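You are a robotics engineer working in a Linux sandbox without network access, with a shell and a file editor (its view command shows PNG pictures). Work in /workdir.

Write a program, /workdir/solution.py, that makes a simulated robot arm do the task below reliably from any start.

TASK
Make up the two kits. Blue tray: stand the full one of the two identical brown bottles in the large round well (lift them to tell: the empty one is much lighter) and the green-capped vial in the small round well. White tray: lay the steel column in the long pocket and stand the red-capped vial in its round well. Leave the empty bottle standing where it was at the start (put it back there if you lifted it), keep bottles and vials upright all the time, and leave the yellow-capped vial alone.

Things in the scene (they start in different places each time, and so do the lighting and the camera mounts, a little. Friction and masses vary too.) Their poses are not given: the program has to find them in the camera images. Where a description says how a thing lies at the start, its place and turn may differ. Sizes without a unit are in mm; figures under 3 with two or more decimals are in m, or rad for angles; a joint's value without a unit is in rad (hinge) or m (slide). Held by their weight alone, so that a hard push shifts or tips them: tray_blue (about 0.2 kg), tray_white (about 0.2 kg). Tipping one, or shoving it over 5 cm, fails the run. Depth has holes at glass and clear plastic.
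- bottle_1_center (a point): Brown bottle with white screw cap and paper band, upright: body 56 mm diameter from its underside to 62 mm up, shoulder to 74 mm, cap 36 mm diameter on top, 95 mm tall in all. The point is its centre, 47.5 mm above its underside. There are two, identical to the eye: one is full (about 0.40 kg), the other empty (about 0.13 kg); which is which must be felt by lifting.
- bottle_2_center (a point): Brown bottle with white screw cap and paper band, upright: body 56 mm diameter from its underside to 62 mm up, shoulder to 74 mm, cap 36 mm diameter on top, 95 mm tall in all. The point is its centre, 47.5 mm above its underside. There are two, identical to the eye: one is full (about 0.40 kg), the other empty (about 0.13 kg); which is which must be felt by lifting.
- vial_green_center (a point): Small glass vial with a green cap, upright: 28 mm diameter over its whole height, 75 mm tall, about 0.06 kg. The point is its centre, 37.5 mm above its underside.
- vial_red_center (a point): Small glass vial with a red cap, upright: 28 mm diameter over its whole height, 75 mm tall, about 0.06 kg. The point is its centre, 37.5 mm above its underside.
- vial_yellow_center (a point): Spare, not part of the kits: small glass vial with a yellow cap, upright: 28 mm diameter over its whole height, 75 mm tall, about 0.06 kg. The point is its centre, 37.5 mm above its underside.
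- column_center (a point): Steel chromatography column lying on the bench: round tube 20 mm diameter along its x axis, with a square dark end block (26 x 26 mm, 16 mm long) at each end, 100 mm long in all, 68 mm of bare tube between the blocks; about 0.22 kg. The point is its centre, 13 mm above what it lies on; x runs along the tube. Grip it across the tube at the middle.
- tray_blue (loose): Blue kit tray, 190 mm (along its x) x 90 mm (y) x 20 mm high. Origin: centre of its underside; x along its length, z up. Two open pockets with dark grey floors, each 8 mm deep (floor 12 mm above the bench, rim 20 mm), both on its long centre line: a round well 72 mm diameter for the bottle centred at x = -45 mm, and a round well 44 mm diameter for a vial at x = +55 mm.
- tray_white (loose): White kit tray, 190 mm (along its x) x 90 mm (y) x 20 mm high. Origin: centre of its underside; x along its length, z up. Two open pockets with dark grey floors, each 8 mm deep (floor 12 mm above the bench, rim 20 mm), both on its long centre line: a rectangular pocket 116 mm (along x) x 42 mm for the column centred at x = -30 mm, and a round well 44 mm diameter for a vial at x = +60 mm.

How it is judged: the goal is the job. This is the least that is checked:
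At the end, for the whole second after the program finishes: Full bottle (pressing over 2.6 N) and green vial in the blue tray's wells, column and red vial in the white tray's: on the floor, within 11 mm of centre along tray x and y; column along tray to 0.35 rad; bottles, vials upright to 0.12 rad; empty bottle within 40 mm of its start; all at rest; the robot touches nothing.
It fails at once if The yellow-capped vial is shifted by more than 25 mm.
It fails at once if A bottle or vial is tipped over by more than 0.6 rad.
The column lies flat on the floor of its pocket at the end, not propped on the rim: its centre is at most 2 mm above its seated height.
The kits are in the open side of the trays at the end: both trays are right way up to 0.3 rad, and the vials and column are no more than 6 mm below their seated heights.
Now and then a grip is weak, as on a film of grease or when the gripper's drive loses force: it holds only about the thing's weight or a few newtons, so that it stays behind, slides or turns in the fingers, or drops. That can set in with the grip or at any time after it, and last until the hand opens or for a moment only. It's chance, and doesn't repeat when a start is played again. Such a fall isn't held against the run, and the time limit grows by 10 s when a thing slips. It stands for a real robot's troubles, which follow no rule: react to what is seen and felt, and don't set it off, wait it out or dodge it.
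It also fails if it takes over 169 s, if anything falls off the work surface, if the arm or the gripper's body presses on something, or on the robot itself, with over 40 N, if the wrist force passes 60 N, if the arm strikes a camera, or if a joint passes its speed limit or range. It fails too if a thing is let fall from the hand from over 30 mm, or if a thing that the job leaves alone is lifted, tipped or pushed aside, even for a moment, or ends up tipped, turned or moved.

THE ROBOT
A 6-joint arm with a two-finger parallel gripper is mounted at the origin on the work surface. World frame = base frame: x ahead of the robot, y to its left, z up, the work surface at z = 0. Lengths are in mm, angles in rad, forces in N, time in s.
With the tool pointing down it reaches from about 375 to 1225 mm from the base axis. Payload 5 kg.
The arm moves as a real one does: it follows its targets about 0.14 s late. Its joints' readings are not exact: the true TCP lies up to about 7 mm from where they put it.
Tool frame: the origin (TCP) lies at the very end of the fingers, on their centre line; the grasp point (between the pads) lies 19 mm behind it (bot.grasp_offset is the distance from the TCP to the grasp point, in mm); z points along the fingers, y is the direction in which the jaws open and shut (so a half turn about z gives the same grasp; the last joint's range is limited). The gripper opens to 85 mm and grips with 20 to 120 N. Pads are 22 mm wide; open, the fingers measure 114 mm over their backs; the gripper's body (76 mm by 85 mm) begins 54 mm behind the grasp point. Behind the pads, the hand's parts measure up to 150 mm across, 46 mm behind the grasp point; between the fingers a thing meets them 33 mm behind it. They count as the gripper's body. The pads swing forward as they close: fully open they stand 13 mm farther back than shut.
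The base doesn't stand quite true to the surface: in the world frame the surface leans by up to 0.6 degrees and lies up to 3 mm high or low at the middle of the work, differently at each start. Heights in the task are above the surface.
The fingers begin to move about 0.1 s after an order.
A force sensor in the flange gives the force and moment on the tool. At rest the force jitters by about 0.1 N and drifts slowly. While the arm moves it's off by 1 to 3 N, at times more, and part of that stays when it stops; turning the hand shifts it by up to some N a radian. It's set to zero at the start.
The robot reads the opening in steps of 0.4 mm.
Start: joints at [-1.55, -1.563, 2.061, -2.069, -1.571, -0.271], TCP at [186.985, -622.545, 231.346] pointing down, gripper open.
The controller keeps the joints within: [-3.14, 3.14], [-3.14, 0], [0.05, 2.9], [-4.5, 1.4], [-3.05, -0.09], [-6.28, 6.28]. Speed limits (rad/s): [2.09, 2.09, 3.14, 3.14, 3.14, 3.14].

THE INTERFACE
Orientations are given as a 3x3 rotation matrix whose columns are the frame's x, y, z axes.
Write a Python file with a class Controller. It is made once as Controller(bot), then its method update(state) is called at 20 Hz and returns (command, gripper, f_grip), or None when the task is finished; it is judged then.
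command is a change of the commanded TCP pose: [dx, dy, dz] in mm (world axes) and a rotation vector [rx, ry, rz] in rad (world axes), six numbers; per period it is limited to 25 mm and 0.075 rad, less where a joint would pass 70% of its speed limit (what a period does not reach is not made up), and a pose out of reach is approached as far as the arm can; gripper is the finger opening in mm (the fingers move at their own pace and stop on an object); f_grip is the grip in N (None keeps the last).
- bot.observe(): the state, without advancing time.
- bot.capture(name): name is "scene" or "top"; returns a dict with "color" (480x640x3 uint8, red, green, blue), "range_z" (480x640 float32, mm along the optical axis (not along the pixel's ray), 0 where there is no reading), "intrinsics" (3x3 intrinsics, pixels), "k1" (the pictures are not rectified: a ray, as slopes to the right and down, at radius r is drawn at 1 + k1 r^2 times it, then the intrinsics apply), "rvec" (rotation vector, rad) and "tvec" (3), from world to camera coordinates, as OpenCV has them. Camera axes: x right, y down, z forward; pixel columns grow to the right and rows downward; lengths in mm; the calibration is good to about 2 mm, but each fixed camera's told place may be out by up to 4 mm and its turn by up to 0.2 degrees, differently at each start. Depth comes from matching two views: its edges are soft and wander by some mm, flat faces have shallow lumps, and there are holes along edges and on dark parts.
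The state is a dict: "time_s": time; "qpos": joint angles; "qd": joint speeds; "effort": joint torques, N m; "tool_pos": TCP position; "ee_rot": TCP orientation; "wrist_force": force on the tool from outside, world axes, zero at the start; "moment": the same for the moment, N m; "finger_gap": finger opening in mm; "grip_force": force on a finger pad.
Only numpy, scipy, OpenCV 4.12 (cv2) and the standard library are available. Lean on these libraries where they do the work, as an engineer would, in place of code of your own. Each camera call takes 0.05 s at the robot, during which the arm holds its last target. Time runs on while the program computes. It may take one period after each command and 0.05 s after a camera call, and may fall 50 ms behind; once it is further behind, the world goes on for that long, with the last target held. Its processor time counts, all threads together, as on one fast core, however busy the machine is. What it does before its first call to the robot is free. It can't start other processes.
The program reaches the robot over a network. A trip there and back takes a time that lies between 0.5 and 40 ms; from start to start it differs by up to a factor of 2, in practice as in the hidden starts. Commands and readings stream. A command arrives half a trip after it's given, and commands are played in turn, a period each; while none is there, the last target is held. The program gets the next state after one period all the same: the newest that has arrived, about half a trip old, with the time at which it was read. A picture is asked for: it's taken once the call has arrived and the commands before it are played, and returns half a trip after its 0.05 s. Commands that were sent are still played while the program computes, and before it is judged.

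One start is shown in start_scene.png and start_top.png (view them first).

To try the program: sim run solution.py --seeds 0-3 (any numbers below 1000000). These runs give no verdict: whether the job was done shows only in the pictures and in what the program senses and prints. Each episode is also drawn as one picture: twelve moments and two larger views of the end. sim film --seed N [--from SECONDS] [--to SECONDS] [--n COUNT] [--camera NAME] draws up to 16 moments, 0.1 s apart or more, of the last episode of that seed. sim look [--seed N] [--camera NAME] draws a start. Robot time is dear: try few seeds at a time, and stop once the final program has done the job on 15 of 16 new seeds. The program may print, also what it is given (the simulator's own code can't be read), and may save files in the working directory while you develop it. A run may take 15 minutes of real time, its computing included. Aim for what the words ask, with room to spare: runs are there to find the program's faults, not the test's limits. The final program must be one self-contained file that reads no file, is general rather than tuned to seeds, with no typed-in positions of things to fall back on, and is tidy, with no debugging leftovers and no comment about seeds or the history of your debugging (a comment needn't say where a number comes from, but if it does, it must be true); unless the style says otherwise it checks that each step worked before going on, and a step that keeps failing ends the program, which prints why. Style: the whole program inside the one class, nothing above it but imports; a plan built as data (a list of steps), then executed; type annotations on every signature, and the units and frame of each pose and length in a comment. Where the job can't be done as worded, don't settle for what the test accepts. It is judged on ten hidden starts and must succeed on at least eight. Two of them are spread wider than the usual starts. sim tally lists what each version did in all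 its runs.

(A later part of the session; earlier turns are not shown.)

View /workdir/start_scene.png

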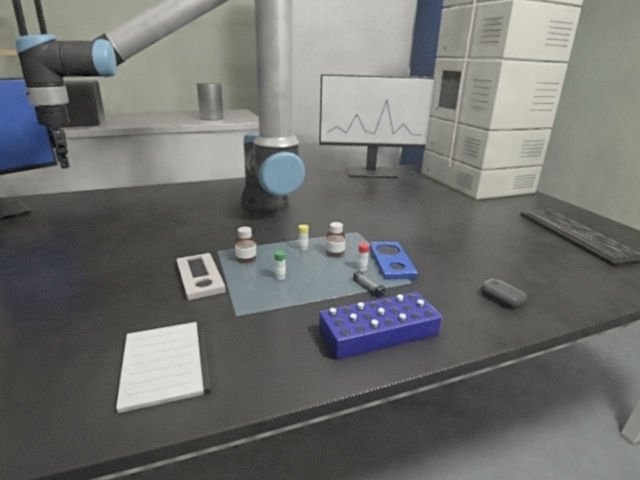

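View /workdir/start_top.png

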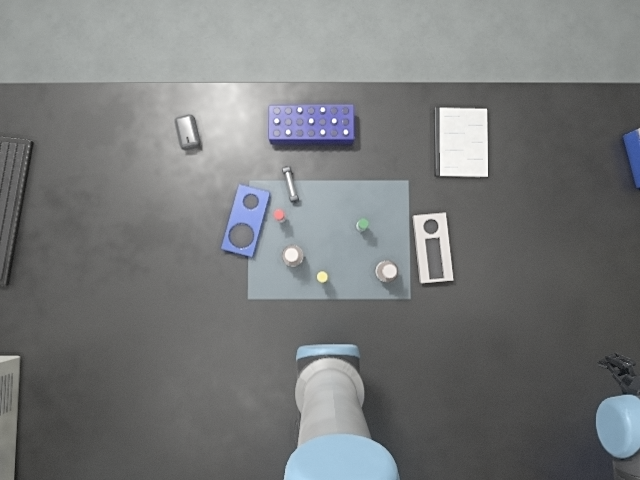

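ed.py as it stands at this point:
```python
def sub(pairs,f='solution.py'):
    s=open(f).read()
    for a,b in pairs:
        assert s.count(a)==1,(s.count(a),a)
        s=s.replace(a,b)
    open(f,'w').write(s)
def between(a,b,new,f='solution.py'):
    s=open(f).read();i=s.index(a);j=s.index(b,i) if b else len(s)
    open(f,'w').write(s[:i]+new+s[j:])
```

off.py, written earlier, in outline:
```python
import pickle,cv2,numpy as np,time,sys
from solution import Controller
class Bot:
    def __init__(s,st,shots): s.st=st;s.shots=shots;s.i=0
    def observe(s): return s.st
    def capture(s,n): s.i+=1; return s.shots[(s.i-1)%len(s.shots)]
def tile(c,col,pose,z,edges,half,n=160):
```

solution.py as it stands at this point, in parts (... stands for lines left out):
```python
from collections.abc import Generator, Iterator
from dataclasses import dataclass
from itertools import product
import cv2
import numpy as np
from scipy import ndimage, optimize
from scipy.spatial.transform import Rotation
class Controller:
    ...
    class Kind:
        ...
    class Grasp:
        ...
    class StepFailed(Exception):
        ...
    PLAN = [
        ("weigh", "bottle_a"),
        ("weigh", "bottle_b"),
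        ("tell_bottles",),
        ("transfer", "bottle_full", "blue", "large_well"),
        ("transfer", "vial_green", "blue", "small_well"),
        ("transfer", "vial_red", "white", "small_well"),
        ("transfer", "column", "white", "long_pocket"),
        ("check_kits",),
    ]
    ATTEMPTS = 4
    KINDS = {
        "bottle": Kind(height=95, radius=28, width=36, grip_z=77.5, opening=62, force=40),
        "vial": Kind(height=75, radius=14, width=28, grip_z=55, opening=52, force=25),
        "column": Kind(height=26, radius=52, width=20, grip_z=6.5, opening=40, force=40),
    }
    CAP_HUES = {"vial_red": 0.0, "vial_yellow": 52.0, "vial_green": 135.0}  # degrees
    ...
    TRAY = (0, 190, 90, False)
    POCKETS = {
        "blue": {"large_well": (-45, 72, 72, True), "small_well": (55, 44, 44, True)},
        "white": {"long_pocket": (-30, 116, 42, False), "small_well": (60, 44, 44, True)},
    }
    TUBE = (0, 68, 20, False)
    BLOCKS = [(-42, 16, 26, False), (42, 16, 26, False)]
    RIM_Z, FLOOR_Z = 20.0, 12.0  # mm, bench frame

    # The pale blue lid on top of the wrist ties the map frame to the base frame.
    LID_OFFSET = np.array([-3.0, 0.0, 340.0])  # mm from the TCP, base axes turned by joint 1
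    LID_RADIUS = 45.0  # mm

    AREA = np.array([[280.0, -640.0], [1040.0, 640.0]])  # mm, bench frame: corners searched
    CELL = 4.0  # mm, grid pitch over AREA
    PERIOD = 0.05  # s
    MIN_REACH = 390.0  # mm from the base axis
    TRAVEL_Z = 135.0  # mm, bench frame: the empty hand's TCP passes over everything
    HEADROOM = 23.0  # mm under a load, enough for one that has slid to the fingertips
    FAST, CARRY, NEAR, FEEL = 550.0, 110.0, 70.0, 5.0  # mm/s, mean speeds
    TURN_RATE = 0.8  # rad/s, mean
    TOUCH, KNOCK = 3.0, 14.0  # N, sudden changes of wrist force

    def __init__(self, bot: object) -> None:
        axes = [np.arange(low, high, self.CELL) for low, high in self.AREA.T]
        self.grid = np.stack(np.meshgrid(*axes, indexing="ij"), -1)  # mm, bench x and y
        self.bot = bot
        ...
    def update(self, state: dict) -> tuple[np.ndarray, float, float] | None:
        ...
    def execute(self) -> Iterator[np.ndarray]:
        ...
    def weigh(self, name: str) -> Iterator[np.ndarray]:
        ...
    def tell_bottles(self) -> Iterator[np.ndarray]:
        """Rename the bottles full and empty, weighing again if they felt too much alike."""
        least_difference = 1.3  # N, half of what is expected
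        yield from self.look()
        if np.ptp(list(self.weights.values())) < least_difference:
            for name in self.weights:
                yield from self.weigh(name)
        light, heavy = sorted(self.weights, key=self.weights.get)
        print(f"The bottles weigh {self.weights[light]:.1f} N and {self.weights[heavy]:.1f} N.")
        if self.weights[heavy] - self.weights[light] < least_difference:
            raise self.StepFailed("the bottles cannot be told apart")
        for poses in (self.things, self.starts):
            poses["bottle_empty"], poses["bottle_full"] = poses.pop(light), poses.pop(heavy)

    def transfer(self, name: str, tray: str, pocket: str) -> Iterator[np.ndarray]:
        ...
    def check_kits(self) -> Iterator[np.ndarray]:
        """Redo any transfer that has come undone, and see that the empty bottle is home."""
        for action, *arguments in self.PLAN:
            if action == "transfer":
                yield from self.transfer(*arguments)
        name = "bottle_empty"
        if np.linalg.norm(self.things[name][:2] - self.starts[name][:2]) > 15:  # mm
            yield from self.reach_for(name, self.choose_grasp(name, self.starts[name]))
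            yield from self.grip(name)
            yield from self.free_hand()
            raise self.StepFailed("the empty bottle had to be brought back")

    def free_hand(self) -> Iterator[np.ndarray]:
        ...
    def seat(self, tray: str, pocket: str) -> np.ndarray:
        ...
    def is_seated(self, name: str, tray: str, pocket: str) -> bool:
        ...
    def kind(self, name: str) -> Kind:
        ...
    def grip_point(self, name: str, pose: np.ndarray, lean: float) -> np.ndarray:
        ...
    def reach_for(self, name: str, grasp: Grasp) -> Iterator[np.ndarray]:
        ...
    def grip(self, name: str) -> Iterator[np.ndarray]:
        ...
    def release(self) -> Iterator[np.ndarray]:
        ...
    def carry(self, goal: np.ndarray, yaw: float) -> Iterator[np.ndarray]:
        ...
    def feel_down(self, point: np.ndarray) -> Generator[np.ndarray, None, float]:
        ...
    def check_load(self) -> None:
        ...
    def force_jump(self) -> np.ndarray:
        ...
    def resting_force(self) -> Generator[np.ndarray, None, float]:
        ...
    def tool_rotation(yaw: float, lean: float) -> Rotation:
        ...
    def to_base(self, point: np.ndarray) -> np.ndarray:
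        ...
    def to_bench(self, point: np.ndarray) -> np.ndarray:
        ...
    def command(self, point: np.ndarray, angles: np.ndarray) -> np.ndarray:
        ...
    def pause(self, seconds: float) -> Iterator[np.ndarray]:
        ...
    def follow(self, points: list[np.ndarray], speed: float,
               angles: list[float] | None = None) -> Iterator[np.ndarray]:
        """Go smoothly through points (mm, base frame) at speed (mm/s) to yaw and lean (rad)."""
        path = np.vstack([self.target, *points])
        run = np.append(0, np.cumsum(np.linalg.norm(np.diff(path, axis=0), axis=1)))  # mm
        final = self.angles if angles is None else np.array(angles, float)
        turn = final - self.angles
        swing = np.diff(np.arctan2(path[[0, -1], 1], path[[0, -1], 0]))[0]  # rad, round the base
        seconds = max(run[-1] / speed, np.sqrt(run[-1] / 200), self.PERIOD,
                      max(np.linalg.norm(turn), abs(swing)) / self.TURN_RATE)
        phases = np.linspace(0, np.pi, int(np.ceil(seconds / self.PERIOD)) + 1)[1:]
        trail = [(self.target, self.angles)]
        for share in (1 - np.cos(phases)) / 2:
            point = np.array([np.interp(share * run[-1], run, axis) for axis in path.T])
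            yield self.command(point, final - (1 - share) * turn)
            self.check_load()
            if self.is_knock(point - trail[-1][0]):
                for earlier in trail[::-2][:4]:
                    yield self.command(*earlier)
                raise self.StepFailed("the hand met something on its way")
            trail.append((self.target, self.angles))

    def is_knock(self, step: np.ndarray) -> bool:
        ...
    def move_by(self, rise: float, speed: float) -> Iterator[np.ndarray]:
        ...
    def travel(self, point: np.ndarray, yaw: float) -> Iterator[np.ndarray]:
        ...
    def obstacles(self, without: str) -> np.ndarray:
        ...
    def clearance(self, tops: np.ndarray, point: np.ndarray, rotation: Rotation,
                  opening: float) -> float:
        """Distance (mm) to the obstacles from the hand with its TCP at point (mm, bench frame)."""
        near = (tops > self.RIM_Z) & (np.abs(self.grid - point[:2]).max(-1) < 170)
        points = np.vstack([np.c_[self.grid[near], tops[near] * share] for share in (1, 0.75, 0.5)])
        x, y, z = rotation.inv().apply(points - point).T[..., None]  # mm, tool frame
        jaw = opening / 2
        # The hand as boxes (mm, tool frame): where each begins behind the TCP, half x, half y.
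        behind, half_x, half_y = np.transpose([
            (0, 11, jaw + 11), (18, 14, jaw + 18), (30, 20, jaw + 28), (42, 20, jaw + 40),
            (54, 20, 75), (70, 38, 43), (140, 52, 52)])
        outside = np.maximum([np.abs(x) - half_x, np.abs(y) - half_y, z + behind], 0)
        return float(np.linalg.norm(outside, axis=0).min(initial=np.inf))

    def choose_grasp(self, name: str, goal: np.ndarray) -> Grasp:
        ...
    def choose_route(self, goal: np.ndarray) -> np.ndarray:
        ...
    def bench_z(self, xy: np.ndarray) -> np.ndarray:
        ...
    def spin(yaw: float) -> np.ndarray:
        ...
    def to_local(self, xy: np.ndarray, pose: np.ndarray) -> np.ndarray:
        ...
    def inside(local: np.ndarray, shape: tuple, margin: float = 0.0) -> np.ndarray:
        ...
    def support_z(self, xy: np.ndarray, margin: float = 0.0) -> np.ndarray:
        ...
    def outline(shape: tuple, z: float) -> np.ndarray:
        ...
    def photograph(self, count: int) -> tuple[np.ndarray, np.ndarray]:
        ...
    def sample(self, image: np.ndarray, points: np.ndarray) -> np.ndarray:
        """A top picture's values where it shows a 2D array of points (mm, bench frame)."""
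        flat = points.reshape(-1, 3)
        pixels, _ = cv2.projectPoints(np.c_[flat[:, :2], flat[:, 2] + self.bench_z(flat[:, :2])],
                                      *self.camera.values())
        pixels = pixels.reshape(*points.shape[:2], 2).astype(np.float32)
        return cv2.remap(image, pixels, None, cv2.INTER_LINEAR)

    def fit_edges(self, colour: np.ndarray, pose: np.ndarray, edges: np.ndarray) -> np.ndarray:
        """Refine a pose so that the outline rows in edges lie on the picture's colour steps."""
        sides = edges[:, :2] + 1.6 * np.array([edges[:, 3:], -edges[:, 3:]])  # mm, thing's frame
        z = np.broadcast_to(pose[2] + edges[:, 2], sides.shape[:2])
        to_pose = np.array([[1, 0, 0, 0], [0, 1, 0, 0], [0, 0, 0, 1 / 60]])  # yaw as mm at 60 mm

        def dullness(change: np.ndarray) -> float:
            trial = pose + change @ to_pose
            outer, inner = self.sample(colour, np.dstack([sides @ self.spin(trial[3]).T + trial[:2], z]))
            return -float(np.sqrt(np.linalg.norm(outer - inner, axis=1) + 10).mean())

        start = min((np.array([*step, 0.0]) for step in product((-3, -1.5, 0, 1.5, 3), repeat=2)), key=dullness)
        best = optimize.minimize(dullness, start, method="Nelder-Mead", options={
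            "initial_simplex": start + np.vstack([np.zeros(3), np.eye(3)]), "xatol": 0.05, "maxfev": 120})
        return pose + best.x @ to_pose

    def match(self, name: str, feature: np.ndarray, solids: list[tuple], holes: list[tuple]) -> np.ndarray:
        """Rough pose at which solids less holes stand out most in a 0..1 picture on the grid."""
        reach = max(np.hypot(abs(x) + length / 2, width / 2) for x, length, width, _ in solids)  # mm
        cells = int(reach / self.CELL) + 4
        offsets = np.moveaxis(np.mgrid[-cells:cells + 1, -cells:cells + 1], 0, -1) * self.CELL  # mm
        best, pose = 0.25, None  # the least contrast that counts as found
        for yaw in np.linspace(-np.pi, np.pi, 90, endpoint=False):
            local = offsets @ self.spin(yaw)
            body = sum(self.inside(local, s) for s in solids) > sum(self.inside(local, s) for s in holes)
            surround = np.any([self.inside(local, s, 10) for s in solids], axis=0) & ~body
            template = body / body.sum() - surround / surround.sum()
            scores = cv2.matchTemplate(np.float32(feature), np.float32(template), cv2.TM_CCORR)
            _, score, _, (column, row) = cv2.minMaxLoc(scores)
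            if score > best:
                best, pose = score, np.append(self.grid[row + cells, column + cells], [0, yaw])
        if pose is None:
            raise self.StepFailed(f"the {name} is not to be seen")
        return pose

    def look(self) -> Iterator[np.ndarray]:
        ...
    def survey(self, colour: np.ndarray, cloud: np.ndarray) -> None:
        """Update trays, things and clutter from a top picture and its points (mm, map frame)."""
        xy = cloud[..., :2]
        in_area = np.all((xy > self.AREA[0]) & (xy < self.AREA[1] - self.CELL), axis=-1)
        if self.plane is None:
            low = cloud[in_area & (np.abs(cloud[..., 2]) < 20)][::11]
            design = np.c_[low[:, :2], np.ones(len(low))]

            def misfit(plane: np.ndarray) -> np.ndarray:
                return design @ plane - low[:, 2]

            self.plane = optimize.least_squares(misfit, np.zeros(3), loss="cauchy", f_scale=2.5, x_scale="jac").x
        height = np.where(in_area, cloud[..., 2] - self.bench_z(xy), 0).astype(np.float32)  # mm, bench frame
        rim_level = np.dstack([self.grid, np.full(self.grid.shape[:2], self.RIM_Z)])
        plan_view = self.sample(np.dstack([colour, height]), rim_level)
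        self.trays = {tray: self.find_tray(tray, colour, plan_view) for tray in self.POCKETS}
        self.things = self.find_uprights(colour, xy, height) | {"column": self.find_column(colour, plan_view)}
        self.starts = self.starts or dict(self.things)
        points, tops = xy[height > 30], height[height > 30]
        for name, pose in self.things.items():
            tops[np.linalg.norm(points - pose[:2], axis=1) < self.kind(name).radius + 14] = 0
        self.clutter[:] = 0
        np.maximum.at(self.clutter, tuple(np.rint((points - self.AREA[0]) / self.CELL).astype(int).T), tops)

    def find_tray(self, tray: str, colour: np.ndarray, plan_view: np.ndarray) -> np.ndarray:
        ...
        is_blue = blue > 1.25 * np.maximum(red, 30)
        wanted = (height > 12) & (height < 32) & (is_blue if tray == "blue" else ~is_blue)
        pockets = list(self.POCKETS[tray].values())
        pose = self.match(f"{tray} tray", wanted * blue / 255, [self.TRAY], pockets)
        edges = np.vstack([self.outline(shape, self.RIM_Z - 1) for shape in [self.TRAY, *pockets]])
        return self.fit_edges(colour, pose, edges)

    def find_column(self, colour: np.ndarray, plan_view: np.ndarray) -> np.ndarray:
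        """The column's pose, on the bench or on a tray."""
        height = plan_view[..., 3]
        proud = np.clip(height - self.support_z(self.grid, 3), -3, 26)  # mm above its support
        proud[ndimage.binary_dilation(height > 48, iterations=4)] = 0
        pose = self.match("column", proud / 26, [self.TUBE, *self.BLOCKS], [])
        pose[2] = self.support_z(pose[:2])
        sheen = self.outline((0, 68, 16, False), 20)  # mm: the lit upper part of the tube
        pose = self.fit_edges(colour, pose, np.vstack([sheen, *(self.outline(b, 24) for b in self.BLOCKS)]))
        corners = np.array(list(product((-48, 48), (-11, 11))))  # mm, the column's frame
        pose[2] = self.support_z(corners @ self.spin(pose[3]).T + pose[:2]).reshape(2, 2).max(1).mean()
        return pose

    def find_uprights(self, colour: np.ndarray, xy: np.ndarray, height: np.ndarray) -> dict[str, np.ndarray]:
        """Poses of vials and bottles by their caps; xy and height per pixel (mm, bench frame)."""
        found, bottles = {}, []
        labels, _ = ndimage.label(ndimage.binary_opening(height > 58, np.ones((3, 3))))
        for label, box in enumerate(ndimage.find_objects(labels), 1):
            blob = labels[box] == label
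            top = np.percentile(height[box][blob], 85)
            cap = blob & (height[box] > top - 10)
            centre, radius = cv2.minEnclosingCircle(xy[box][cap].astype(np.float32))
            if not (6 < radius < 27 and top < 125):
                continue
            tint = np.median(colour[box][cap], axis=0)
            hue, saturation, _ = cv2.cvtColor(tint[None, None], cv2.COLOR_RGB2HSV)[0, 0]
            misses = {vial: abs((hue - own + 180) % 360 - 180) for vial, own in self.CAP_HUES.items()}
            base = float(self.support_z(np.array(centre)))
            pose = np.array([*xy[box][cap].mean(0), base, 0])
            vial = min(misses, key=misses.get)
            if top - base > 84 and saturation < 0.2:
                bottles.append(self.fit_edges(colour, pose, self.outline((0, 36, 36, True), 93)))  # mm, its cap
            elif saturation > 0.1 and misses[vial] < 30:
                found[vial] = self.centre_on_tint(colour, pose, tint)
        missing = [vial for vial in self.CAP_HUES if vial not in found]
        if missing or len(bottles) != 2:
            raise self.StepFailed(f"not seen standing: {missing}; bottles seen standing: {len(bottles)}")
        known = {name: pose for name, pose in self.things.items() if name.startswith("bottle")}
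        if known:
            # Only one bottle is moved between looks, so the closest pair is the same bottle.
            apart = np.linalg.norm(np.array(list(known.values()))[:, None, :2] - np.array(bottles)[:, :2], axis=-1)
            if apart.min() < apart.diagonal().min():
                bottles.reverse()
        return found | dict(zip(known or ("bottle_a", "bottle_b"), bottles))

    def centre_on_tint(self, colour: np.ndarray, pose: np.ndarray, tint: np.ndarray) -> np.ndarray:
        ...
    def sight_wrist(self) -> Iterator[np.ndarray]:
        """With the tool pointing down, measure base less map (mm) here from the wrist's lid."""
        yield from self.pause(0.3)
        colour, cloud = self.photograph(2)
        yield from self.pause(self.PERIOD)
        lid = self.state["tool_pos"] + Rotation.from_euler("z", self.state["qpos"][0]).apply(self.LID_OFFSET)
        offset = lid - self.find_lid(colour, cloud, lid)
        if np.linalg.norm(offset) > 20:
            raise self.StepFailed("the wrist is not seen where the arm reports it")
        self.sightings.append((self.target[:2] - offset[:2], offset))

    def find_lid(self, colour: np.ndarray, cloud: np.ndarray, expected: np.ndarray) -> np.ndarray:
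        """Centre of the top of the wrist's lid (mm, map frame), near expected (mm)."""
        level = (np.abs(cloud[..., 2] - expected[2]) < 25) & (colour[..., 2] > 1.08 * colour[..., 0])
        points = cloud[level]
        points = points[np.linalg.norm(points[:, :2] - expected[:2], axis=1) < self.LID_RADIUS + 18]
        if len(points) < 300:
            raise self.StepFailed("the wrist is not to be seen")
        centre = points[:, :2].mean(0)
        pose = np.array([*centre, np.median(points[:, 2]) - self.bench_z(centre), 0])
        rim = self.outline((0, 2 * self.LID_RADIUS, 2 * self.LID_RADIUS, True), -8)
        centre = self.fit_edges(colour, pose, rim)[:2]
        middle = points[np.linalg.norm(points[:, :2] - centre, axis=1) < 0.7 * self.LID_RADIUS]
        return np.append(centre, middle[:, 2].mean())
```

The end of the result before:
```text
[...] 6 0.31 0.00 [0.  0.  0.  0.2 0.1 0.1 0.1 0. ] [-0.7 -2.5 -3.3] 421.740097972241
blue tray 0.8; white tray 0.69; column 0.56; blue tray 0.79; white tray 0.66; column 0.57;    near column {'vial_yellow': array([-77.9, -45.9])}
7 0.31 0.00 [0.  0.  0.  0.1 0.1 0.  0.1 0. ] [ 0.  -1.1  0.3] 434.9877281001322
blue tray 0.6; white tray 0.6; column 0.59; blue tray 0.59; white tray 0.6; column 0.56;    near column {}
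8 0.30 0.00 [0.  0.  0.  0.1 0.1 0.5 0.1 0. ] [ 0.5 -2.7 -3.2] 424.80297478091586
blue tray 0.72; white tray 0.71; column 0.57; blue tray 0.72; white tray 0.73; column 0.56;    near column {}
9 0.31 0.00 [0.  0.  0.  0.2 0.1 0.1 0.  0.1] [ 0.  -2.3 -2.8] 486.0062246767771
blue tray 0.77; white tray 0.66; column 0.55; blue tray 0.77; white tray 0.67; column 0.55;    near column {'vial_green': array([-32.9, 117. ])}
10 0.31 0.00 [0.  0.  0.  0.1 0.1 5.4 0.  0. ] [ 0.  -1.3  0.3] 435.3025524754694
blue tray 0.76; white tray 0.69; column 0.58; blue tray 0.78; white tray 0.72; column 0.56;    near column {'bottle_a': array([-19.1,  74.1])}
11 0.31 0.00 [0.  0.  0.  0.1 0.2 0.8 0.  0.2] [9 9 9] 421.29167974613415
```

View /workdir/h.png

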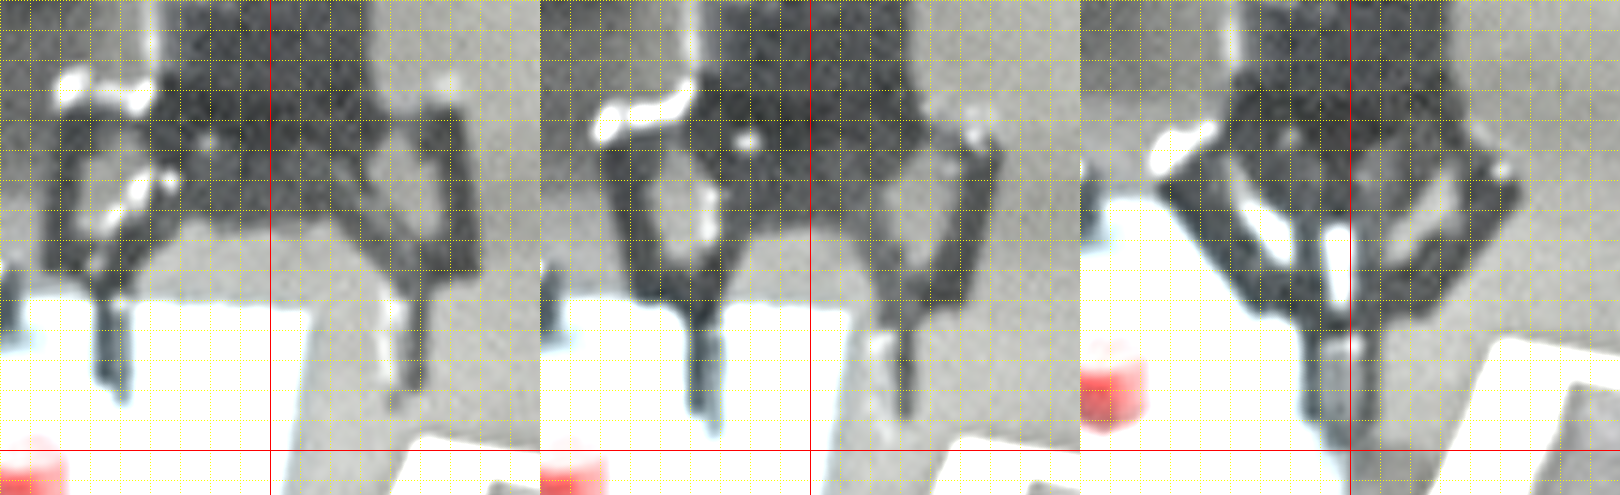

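```bash
cd /workdir; python3 - <<'E'
from ed import *
between("    def fit_edges(","    def match(",'''    def fit_edges(self, colour: np.ndarray, pose: np.ndarray, edges: np.ndarray,
                  glow: bool = False) -> np.ndarray:
        """Refine a pose so that the outline rows in edges lie on the picture's colour steps.

        With glow, the outline is that of a soft-edged patch brighter than its surround.
        """
        span = 4.0 if glow else 1.6  # mm to each side of the edge
        sides = edges[:, :2] + span * np.array([edges[:, 3:], -edges[:, 3:]])  # mm, thing's frame
        z = np.broadcast_to(pose[2] + edges[:, 2], sides.shape[:2])
        to_pose = np.array([[1, 0, 0, 0], [0, 1, 0, 0], [0, 0, 0, 1 / 60]])  # yaw as mm at 60 mm

        def dullness(change: np.ndarray) -> float:
            trial = pose + change @ to_pose
            outer, inner = self.sample(colour, np.dstack([sides @ self.spin(trial[3]).T + trial[:2], z]))
            steps = inner - outer if glow else np.sqrt(np.linalg.norm(inner - outer, axis=1) + 10)
            return -float(steps.mean())

        start = min((np.array([*step, 0.0]) for step in product((-3, -1.5, 0, 1.5, 3), repeat=2)), key=dullness)
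        best = optimize.minimize(dullness, start, method="Nelder-Mead", options={
            "initial_simplex": start + np.vstack([np.zeros(3), np.eye(3)]), "xatol": 0.05, "maxfev": 120})
        return pose + best.x @ to_pose

''')
sub([("""        sheen = self.outline((0, 68, 16, False), 20)  # mm: the lit upper part of the tube
        pose = self.fit_edges(colour, pose, np.vstack([sheen, *(self.outline(b, 24) for b in self.BLOCKS)]))
""","""        sheen = self.outline((0, 68, 16, False), 20)  # mm: the lit upper part of the tube
        pose = self.fit_edges(colour, pose, sheen, glow=True)
"""),
("[[280.0, -640.0], [1040.0, 640.0]]","[[120.0, -700.0], [1080.0, 700.0]]"),
("""        if self.plane is None:
            low""","""        own_arm = (cloud[..., 2] > 130) & (xy[..., 0] < self.park[0] + 170)
        in_area &= ~own_arm & (np.linalg.norm(xy, axis=-1) > 320)
        if self.plane is None:
            low"""),
("""            (0, 11, jaw + 11), (18, 14, jaw + 18), (30, 20, jaw + 28), (42, 20, jaw + 40),
            (54, 20, 75), (70, 38, 43), (140, 52, 52)])""","""            (0, 12, jaw + 13), (37, 20, jaw + 20), (43, 16, jaw + 36), (62, 16, 0.6 * jaw + 50),
            (80, 18, 69), (70, 38, 43), (140, 52, 52)])"""),
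])
E
sed 's/^        if pose is None:/        print(name,round(best,2),end="; ")\n&/' solution.py > sol_dbg.py; python3 off2.py | head -24|cut -c1-130
python3 -c "
import cv2,numpy as np
o=cv2.imread('o.png');t=[np.vstack([o[160*i:160*i+160,160*j:160*j+160] for j in (0,4,5,6)]) for i in range(12)];cv2.imwrite('o2.png',np.hstack(t))"
```

View /workdir/o2.png

```text
blue tray 0.8; white tray 0.67; column 0.55; blue tray 0.79; white tray 0.65; column 0.55;    near column {}
0 0.71 0.00 [0.  0.  0.  0.1 0.1 0.  0.  0. ] [ 0.  -2.4 -3. ] 423.1815616717534
blue tray 0.71; white tray 0.77; column 0.55; blue tray 0.71; white tray 0.78; column 0.56;    near column {'vial_yellow': array([
1 0.69 0.00 [0.  0.  0.  0.1 0.2 0.2 0.1 0.2] [ 0.2 -2.1 -3.2] 473.26545138273724
blue tray 0.76; white tray 0.69; column 0.56; blue tray 0.76; white tray 0.67; column 0.54;    near column {'vial_yellow': array([
2 0.71 0.00 [0.  0.  0.  0.1 0.  0.2 0.1 0.2] [-0.2 -1.  -0.4] 454.2680489821072
blue tray 0.7; white tray 0.7; column 0.53; blue tray 0.7; white tray 0.71; column 0.55;    near column {'vial_red': array([-117. 
3 0.68 0.00 [0.  0.  0.  0.1 0.2 5.6 0.  0.1] [ 0.  -2.3 -3.4] 414.7665043429372
blue tray 0.78; white tray 0.67; column 0.58; blue tray 0.78; white tray 0.67; column 0.57;    near column {'bottle_a': array([ 12
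4 0.69 0.00 [0.  0.  0.  0.2 0.  0.1 0.1 0. ] [-0.7 -0.8 -0.3] 414.66392462974596
blue tray 0.66; white tray 0.67; column 0.57; blue tray 0.67; white tray 0.67; column 0.55;    near column {'vial_yellow': array([
5 0.68 0.00 [0.  0.  0.  0.2 0.2 0.2 0.1 0.1] [ 0.  -1.5 -0.4] 496.6878656030533
blue tray 0.75; white tray 0.7; column 0.57; blue tray 0.76; white tray 0.72; column 0.53;    near column {}
6 0.69 0.00 [0.  0.  0.  0.1 0.  0.7 0.  0.1] [ 0.  -2.5 -3.3] 421.73997589098417
blue tray 0.8; white tray 0.69; column 0.56; blue tray 0.79; white tray 0.66; column 0.57;    near column {'vial_yellow': array([-
7 0.69 0.00 [0.  0.  0.  0.2 0.  0.  0.1 0. ] [ 0.  -1.1  0.3] 434.9923442692613
blue tray 0.6; white tray 0.59; column 0.59; blue tray 0.59; white tray 0.59; column 0.56;    near column {}
8 0.67 0.00 [0.  0.  0.  0.1 0.  0.  0.1 0. ] [ 0.  -2.6 -3.2] 425.3177894042441
blue tray 0.72; white tray 0.7; column 0.57; blue tray 0.72; white tray 0.72; column 0.56;    near column {}
9 0.66 0.00 [0.  0.  0.  0.  0.1 0.  0.1 0. ] [ 0.  -2.3 -2.8] 486.0083710627512
blue tray 0.77; white tray 0.65; column 0.55; blue tray 0.77; white tray 0.67; column 0.55;    near column {'vial_green': array([-
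10 0.66 0.00 [0.  0.  0.  0.  0.1 0.  0.  0.1] [ 0.  -1.3  0.3] 435.3053026680694
blue tray 0.76; white tray 0.68; column 0.58; blue tray 0.78; white tray 0.72; column 0.56;    near column {'bottle_a': array([-23
11 0.67 0.00 [0.  0.  0.  0.1 0.2 0.  0.1 0. ] [-0.5  0.2 -0.3] 421.2915869770008
```

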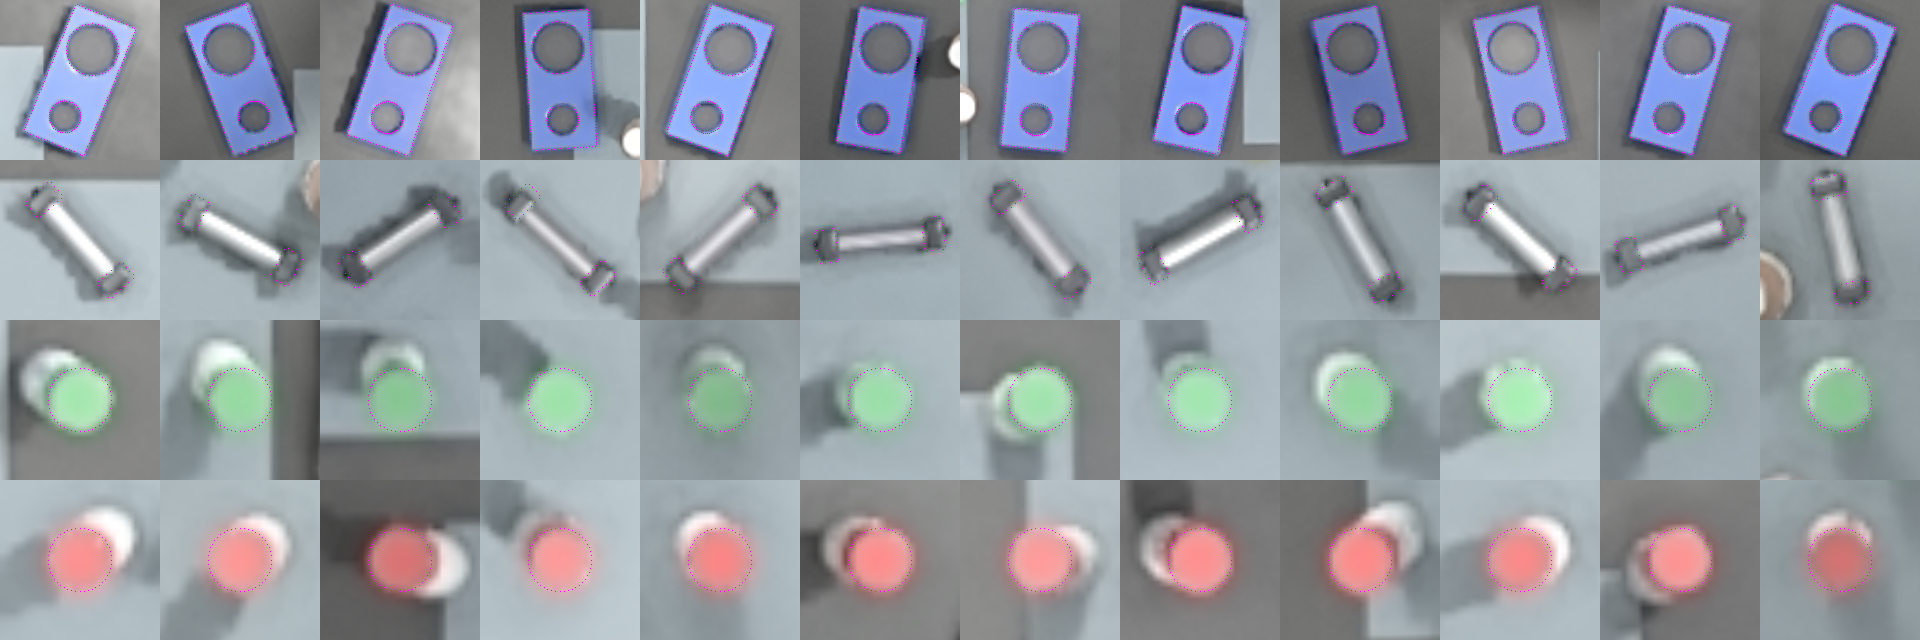

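```bash
cd /workdir; python3 - <<'E'
from ed import *
between("    def find_column(","    def find_uprights(",'''    def find_column(self, colour: np.ndarray, height: np.ndarray, plan_z: np.ndarray) -> np.ndarray:
        """The column's pose; bench z (mm) is in height per pixel and in plan_z on the grid."""
        proud = np.clip(plan_z - self.support_z(self.grid, 3), -3, 26)  # mm above its support
        proud[ndimage.binary_dilation(plan_z > 48, iterations=4)] = 0
        pose = self.match("column", proud / 26, [self.TUBE, *self.BLOCKS], [])
        pose[2] = self.support_z(pose[:2])
        by_depth = self.fit_edges(np.minimum(height, 45), pose, self.outline((0, 100, 22, False), 16), glow=True)
        pose = self.fit_edges(colour, by_depth, self.outline((0, 68, 16, False), 20), glow=True)  # the lit tube
        pose[:2] = (pose[:2] + by_depth[:2]) / 2  # depth edges wander, glints mislead
        corners = np.array(list(product((-48, 48), (-11, 11))))  # mm, the column's frame
        pose[2] = self.support_z(corners @ self.spin(pose[3]).T + pose[:2]).reshape(2, 2).max(1).mean()
        return pose

''')
sub([("""        self.things = self.find_uprights(colour, xy, height) | {"column": self.find_column(colour, plan_view)}
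""","""        column = self.find_column(colour, height, plan_view[..., 3])
        self.things = self.find_uprights(colour, xy, height) | {"column": column}
"""),("[-3.0, 0.0, 340.0]","[0.0, 0.0, 343.0]")])
E
sed 's/^        pose\[:2\] = (pose\[:2\] + by_d/        print(self.to_local(pose[:2],by_depth),round(pose[3]-by_depth[3],3),end="; ")\n&/' solution.py > sol_dbg.py; python3 off2.py | head -24|cut -c1-90
cat > devtail.py <<'E'

import pickle
np.set_printoptions(precision=1,suppress=True,linewidth=200)
_Base=Controller
class Controller(_Base):
    def __init__(s,bot):
        super().__init__(bot); s.log=[]; s.ev=[]; s.pics=[]; s.id=None
    def note(s,*a,show=True):
        s.ev.append((s.state['time_s'],)+a)
        if show: print('%.1f'%s.state['time_s'],*a)
    def dump(s): pickle.dump((s.log,s.ev,s.pics),open('data/r%d.pkl'%s.id,'wb'))
    def update(s,st):
        r=super().update(st); s.log.append(np.r_[st['time_s'],st['tool_pos'],st['wrist_force'],st['finger_gap'],st['grip_force'],s.held is not None,st['moment'],s.target])
        if r is None: s.dump(); print('LOG',s.id,'drift',s.target-st['tool_pos']); print('offsets',*[o for _,o in s.sightings]); print('moved',{k:round(float(np.linalg.norm(s.things[k][:2]-s.starts[k][:2])),1) for k in s.things if k in('vial_yellow','bottle_empty')})
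        return r
    def photograph(s,n):
        c,cl=super().photograph(n)
        if s.id is None: s.id=int(abs(s.camera['tvec'][0]*1000))
        s.pics.append((s.state,c.astype('u1'),cl.astype('f4'),dict(s.camera)));return c,cl
    def sight_wrist(s):
        yield from super().sight_wrist(); s.note('sight',*s.sightings[-1],s.state['qpos'][0],show=False)
    def grip(s,n):
        yield from super().grip(n); s.note('grip',n,s.things[n].copy(),s.angles.copy(),s.state['qpos'][0],show=False)
        if s.angles[1]: print('lean',s.angles[1])
    def feel_down(s,p):
        n=s.held;k=len(s.log);e=yield from super().feel_down(p);F=np.array(s.log[k:])[:,6]
        s.note('down',n,p,s.angles.copy(),s.state['qpos'][0],e,show=False);print('%.1f'%s.state['time_s'],'down',n,'early %.1f peak %.0f gripN %.0f'%(e,F.max()-F[3],s.state['grip_force']));return e
    def survey(s,*a):
        super().survey(*a); s.note('look',{k:v.copy() for k,v in (s.things|s.trays).items()},show=False)
    def is_seated(s,n,t,p):
        d=s.to_local(s.things[n][:2],s.seat(t,p))
        if np.linalg.norm(d)<25 and not getattr(s,'fin',0): print('   seat',n,d,round(float(np.sin(s.things[n][3]-s.trays[t][3])),2) if n=='column' else '')
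        return super().is_seated(n,t,p)
    def check_kits(s):
        s.fin=1; yield from super().check_kits()
E
cat solution.py devtail.py > dev.py; time sim run dev.py --seeds 0-1
```

```text
[-2.6 -0.8] -0.015; [ 0.4 -0.3] -0.004;    near column {}
0 0.73 0.00 [0.  0.  0.  0.1 0.1 1.5 0.  0. ] [ 0.  -2.4 -3. ] 422.6699642594564
[-0.5  1.3] -0.004; [-0.5  1.2] 0.01;    near column {'vial_yellow': array([ 78.4, -58.6])
1 0.74 0.00 [0.  0.  0.  0.1 0.2 0.1 0.1 0.2] [ 0.2 -2.1 -3.2] 473.26545138273724
[-1.1  2.5] 0.019; [-0.6  2.7] -0.008;    near column {'vial_yellow': array([38.1, 81.1])}
2 0.69 0.00 [0.  0.  0.  0.1 0.  0.7 0.1 0.2] [-0.2 -1.  -0.4] 454.2680489821072
[ 1.5 -2.4] 0.002; [ 2.5 -2.9] 0.016;    near column {'vial_red': array([-113.8,   -8.6])}
3 0.71 0.00 [0.  0.  0.  0.1 0.2 0.7 0.  0.1] [ 0.  -2.3 -3.4] 414.7665043429372
[0.9 0.3] -0.01; [1.4 0.6] -0.002;    near column {'bottle_a': array([  8.8, -91.6])}
4 0.72 0.00 [0.  0.  0.  0.2 0.  0.2 0.1 0. ] [-0.7 -0.8 -0.3] 414.66392462974596
[0.9 2.5] 0.043; [2.2 2.6] 0.033;    near column {'vial_yellow': array([-44.6, 108.7])}
5 0.71 0.00 [0.  0.  0.  0.2 0.2 1.  0.1 0.1] [ 0.  -1.5 -0.4] 496.6878656030533
[-0.4  0.7] 0.035; [-1.1  0.9] -0.008;    near column {}
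6 0.69 0.00 [0.  0.  0.  0.1 0.  0.3 0.  0.1] [ 0.  -2.5 -3.3] 421.73997589098417
[1.  0.8] 0.043; [1.  0.6] 0.019;    near column {'vial_yellow': array([-78.4, -47.8])}
7 0.68 0.00 [0.  0.  0.  0.2 0.  0.2 0.1 0. ] [ 0.  -1.1  0.3] 434.9923442692613
[-1.3  1.3] 0.019; [-1.6  0.5] -0.01;    near column {}
8 0.66 0.00 [0.  0.  0.  0.1 0.  0.6 0.1 0. ] [ 0.  -2.6 -3.2] 424.5455822876485
[-2.2  1.4] -0.017; [-0.2  2.3] -0.012;    near column {}
9 0.69 0.00 [0.  0.  0.  0.  0.1 0.9 0.1 0. ] [ 0.  -2.3 -2.8] 486.0083710627512
[2.1 1.4] -0.044; [1.7 1.4] -0.037;    near column {'vial_green': array([-34.4, 119.4])}
10 0.71 0.00 [0.  0.  0.  0.  0.1 0.3 0.  0.1] [ 0.  -1.3  0.3] 435.3053026680694
[-3.6  0.2] -0.063; [-3.4  0.2] -0.041;    near column {'bottle_a': array([-23.4,  73.4])}
11 0.71 0.00 [0.  0.  0.  0.1 0.2 0.5 0.1 0. ] [-0.5  0.2 -0.3] 421.2915869770008
seed 0: ran (35.78 s, 1.92 s of it while the program computed)
  peaks (forces smoothed over 0.04 s; joint_speed as a share of its limit): {'wrist_N': 1.42, 'joint_speed': 0.37}
  printed:
    6.9 s: weigh bottle_a, attempt 1: the fingers closed to 0.0 mm, not 36 mm
    16.1 s: weigh bottle_a, attempt 2: the fingers closed to 0.0 mm, not 36 mm
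    25.3 s: weigh bottle_a, attempt 3: the fingers closed to 0.0 mm, not 36 mm
    34.5 s: weigh bottle_a, attempt 4: the fingers closed to 0.0 mm, not 36 mm
    Stopping: 'weigh bottle_a' failed 4 times.
    LOG 24605 drift [25.3 37.3 -4.7]
    offsets [-0.8 -4.8  1.5] [ 1.4 -8.6  1.2] [-0.5 -4.5  1.5] [-0.9 -4.6  1.3]
    moved {'vial_yellow': 0.0}
seed 1: ran (36.06 s, 1.97 s of it while the program computed)
  peaks (forces smoothed over 0.04 s; joint_speed as a share of its limit): {'wrist_N': 4.92, 'joint_speed': 0.37}
  printed:
    7.1 s: weigh bottle_a, attempt 1: the fingers closed to 0.0 mm, not 36 mm
    16.3 s: weigh bottle_a, attempt 2: the fingers closed to 0.0 mm, not 36 mm
    25.5 s: weigh bottle_a, attempt 3: the fingers closed to 0.0 mm, not 36 mm
    34.8 s: weigh bottle_a, attempt 4: the fingers closed to 0.0 mm, not 36 mm
    Stopping: 'weigh bottle_a' failed 4 times.
    LOG 44453 drift [32.  39.2 -6.7]
    offsets [ 4.4 -9.1  7.9] [ 4.4 -8.8  7.9] [ 4.4 -8.9  8.1] [ 4.6 -8.5  8.1]
    moved {'vial_yellow': 0.0}
seed 0 drawn, picture: /workdir/pics/film_15_0.png
seed 1 drawn, picture: /workdir/pics/film_15_1.png
2 run

real	0m33.466s
user	0m0.028s
sys	0m0.009s
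```

```bash
cd /workdir; cat > lid.py <<'E'
from off import *
import glob
T=[]
for f in sys.argv[1:]:
    log,ev,pics=pickle.load(open(f,'rb'));c=Controller(Bot(pics[0][0],[]));c.camera=pics[0][3];c.survey(pics[0][1].astype('f4'),pics[0][2].astype(float))
    for st,col,cl,_ in pics:
        if st['tool_pos'][0]<300: continue
        col=col.astype('f4');e=st['tool_pos']+c.LID_OFFSET;l=c.find_lid(col,cl.astype(float),e);print(st['tool_pos'],e-l)
        T.append(tile(c,col,np.r_[l[:2],l[2]-c.bench_z(l[:2]),0],-8,c.outline((0,2*c.LID_RADIUS,0,True),0),65,300))
T=T[:18];T+=[T[0]*0]*(-len(T)%6)
cv2.imwrite('l.png',np.vstack([np.hstack(T[i:i+6]) for i in range(0,len(T),6)])[...,::-1])
E
python3 lid.py data/r*.pkl
```

View /workdir/l.png

```text
[548.  -85.6 145.1] [-0.7 -4.8  1.5]
[547.6 -90.1 146.2] [ 1.4 -8.9  1.2]
[548.8 -91.8 145.6] [-0.3 -4.6  1.5]
[548.8 -90.7 145.3] [-0.9 -4.9  1.3]
[ 612.1 -108.4  135. ] [ 4.4 -9.3  7.9]
[ 615.2 -116.1  143. ] [ 4.3 -9.   7.9]
[ 614.4 -114.7  142.9] [ 4.5 -9.   8.2]
[ 614.  -113.7  143. ] [ 4.4 -9.1  8.1]
```

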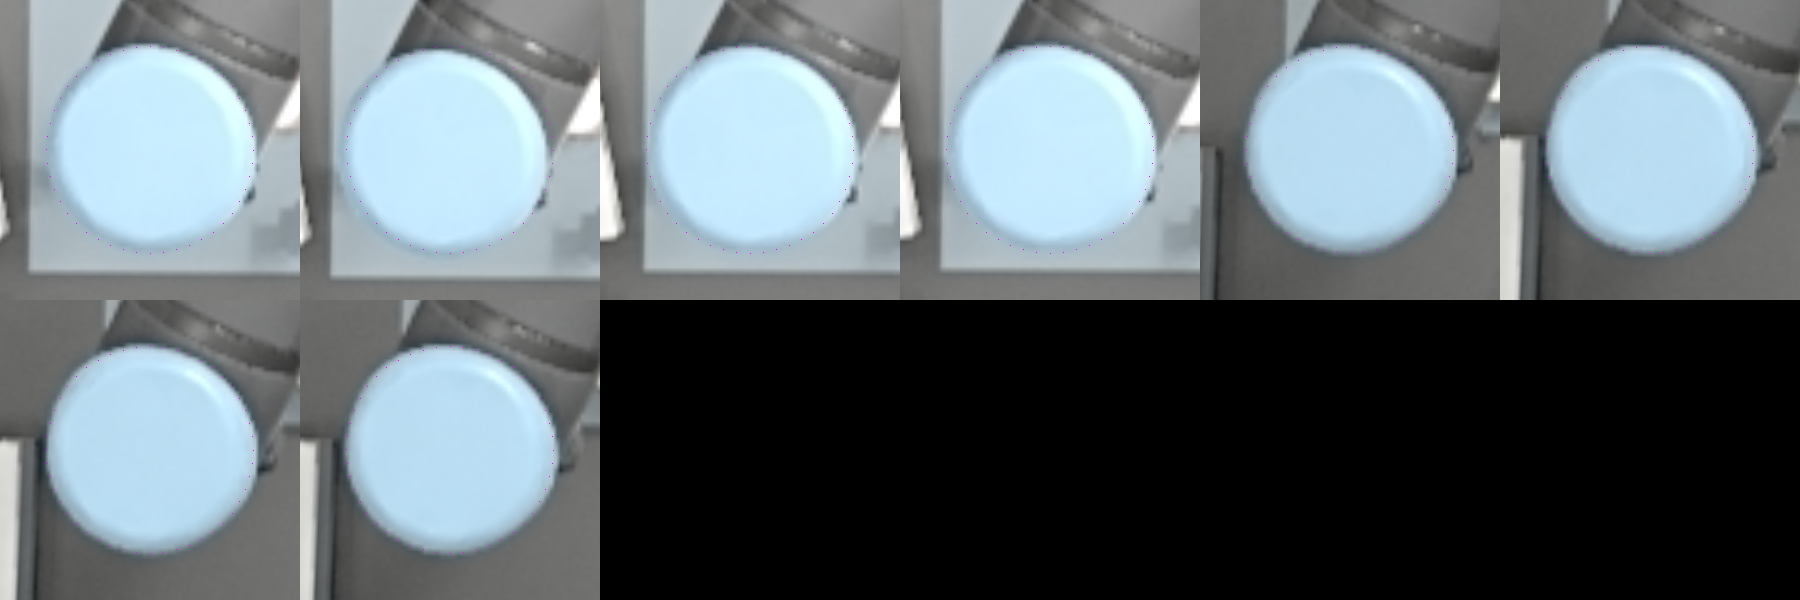

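```bash
cd /workdir; python3 - <<'E'
from ed import *
between("    def find_lid(",None,'''    def find_lid(self, colour: np.ndarray, cloud: np.ndarray, expected: np.ndarray) -> np.ndarray:
        """Centre of the top of the wrist's lid (mm, map frame), near expected (mm)."""
        red, green, blue = np.moveaxis(colour, -1, 0)
        cyan = np.where(blue - green < 1.5 * (green - red), green - red, 0)  # none on the blue tray
        on_lid = (np.abs(cloud[..., 2] - expected[2]) < 25) & (cyan > 10)
        on_lid &= np.linalg.norm(cloud[..., :2] - expected[:2], axis=-1) < self.LID_RADIUS + 18
        points = cloud[on_lid]
        if len(points) < 300:
            raise self.StepFailed("the wrist is not to be seen")
        likeness = np.clip(cyan / np.median(cyan[on_lid]), 0.5, 0.8)
        likeness[~ndimage.binary_dilation(on_lid, iterations=5)] = 0.5
        centre = points[:, :2].mean(0)
        pose = np.array([*centre, np.median(points[:, 2]) - self.bench_z(centre), 0])
        rim = self.outline((0, 2 * self.LID_RADIUS, 2 * self.LID_RADIUS, True), -8)
        centre = self.fit_edges(cv2.GaussianBlur(likeness, (0, 0), 1.5), pose, rim, glow=True)[:2]
        middle = points[np.linalg.norm(points[:, :2] - centre, axis=1) < 0.7 * self.LID_RADIUS]
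        return np.append(centre, middle[:, 2].mean())
''')
sub([("""        seconds = max(run[-1] / speed, np.sqrt(run[-1] / 200), self.PERIOD,
                      max(np.linalg.norm(turn), abs(swing)) / self.TURN_RATE)
        phases = np.linspace(0, np.pi, int(np.ceil(seconds / self.PERIOD)) + 1)[1:]
""","""        cruise = max(run[-1] / speed, max(abs(turn[0]) + 2 * abs(turn[1]), abs(swing)) / self.TURN_RATE)  # s
        steps = int(cruise / self.PERIOD) + 1
        pace = np.convolve(np.ones(steps), np.ones(min(steps, 7)))  # a trapezoid
"""),("(1 - np.cos(phases)) / 2","np.cumsum(pace) / pace.sum()"),
("550.0, 110.0, 70.0, 5.0  # mm/s, mean speeds","450.0, 130.0, 80.0, 5.0  # mm/s"),
("TURN_RATE = 0.8  # rad/s, mean","TURN_RATE = 1.0  # rad/s"),("LID_RADIUS = 45.0","LID_RADIUS = 44.0"),
("""        lid = self.state["tool_pos"] +""","""        if np.linalg.norm(self.state["tool_pos"] - self.target) > 3:  # mm
            self.target = np.array(self.state["tool_pos"], float)
            self.rotation = Rotation.from_matrix(self.state["ee_rot"])
            raise self.StepFailed("the arm did not reach its target")
        lid = self.state["tool_pos"] +"""),
])
E
python3 lid.py data/r*.pkl; cat solution.py devtail.py > dev.py; time sim run dev.py --seeds 0
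```

```text
[548.  -85.6 145.1] [-0.8 -5.1  1.5]
[547.6 -90.1 146.2] [-0.9 -5.1  1.6]
[548.8 -91.8 145.6] [-0.9 -5.1  1.5]
[548.8 -90.7 145.3] [-0.9 -5.2  1.3]
[ 612.1 -108.4  135. ] [ 5.  -9.3  7.9]
[ 615.2 -116.1  143. ] [ 5.  -9.1  7.8]
[ 614.4 -114.7  142.9] [ 5.  -9.3  8.1]
[ 614.  -113.7  143. ] [ 5.  -9.4  8. ]
seed 0: stopped at 101.14 s: the program stopped with an error, or used up its computing time (101.14 s, 2.31 s of it while the program computed)
  peaks (forces smoothed over 0.04 s; joint_speed as a share of its limit): {'wrist_N': 8.71, 'joint_speed': 0.48}
  printed:
    Traceback (most recent call last):
      File "/workdir/dev.py", line 713, in update
        if r is None: s.dump(); print('LOG',s.id,'drift',s.target-st['tool_pos']); print('offsets',*[o for _,o in s.sightings]); print('moved',{k:round(float(np.linalg.norm(s.things[k][:2]-s.starts[k][:2])),1) for k in s.things if k in('vial_yellow','bottle_empty')})
                      ~~~~~~^^
      File "/workdir/dev.py", line 710, in dump
        def dump(s): pickle.dump((s.log,s.ev,s.pics),open('data/r%d.pkl'%s.id,'wb'))
                     ~~~~~~~~~~~^^^^^^^^^^^^^^^^^^^^^^^^^^^^^^^^^^^^^^^^^^^^^^^^^^^^
    OSError: [Errno 27] File too large
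    12.9 down bottle_a early 0.3 peak 10 gripN 40
    25.0 down bottle_b early 0.3 peak 10 gripN 40
    The bottles weigh 2.2 N and 5.2 N.
    43.5 down bottle_full early 0.4 peak 11 gripN 40
       seat bottle_full [-2.9  2.6] 
    61.9 down vial_green early -0.0 peak 10 gripN 25
       seat vial_green [-1.6  0.7] 
    79.5 down vial_red early 0.6 peak 8 gripN 25
       seat vial_red [-0.1 -0.3] 
    97.3 down column early 0.6 peak 11 gripN 39
       seat column [1.2 1.1] -0.01
    Both kits are made up.
seed 0 drawn, picture: /workdir/pics/film_16_0.png
1 run

real	1m28.444s
user	0m0.023s
sys	0m0.011s
```

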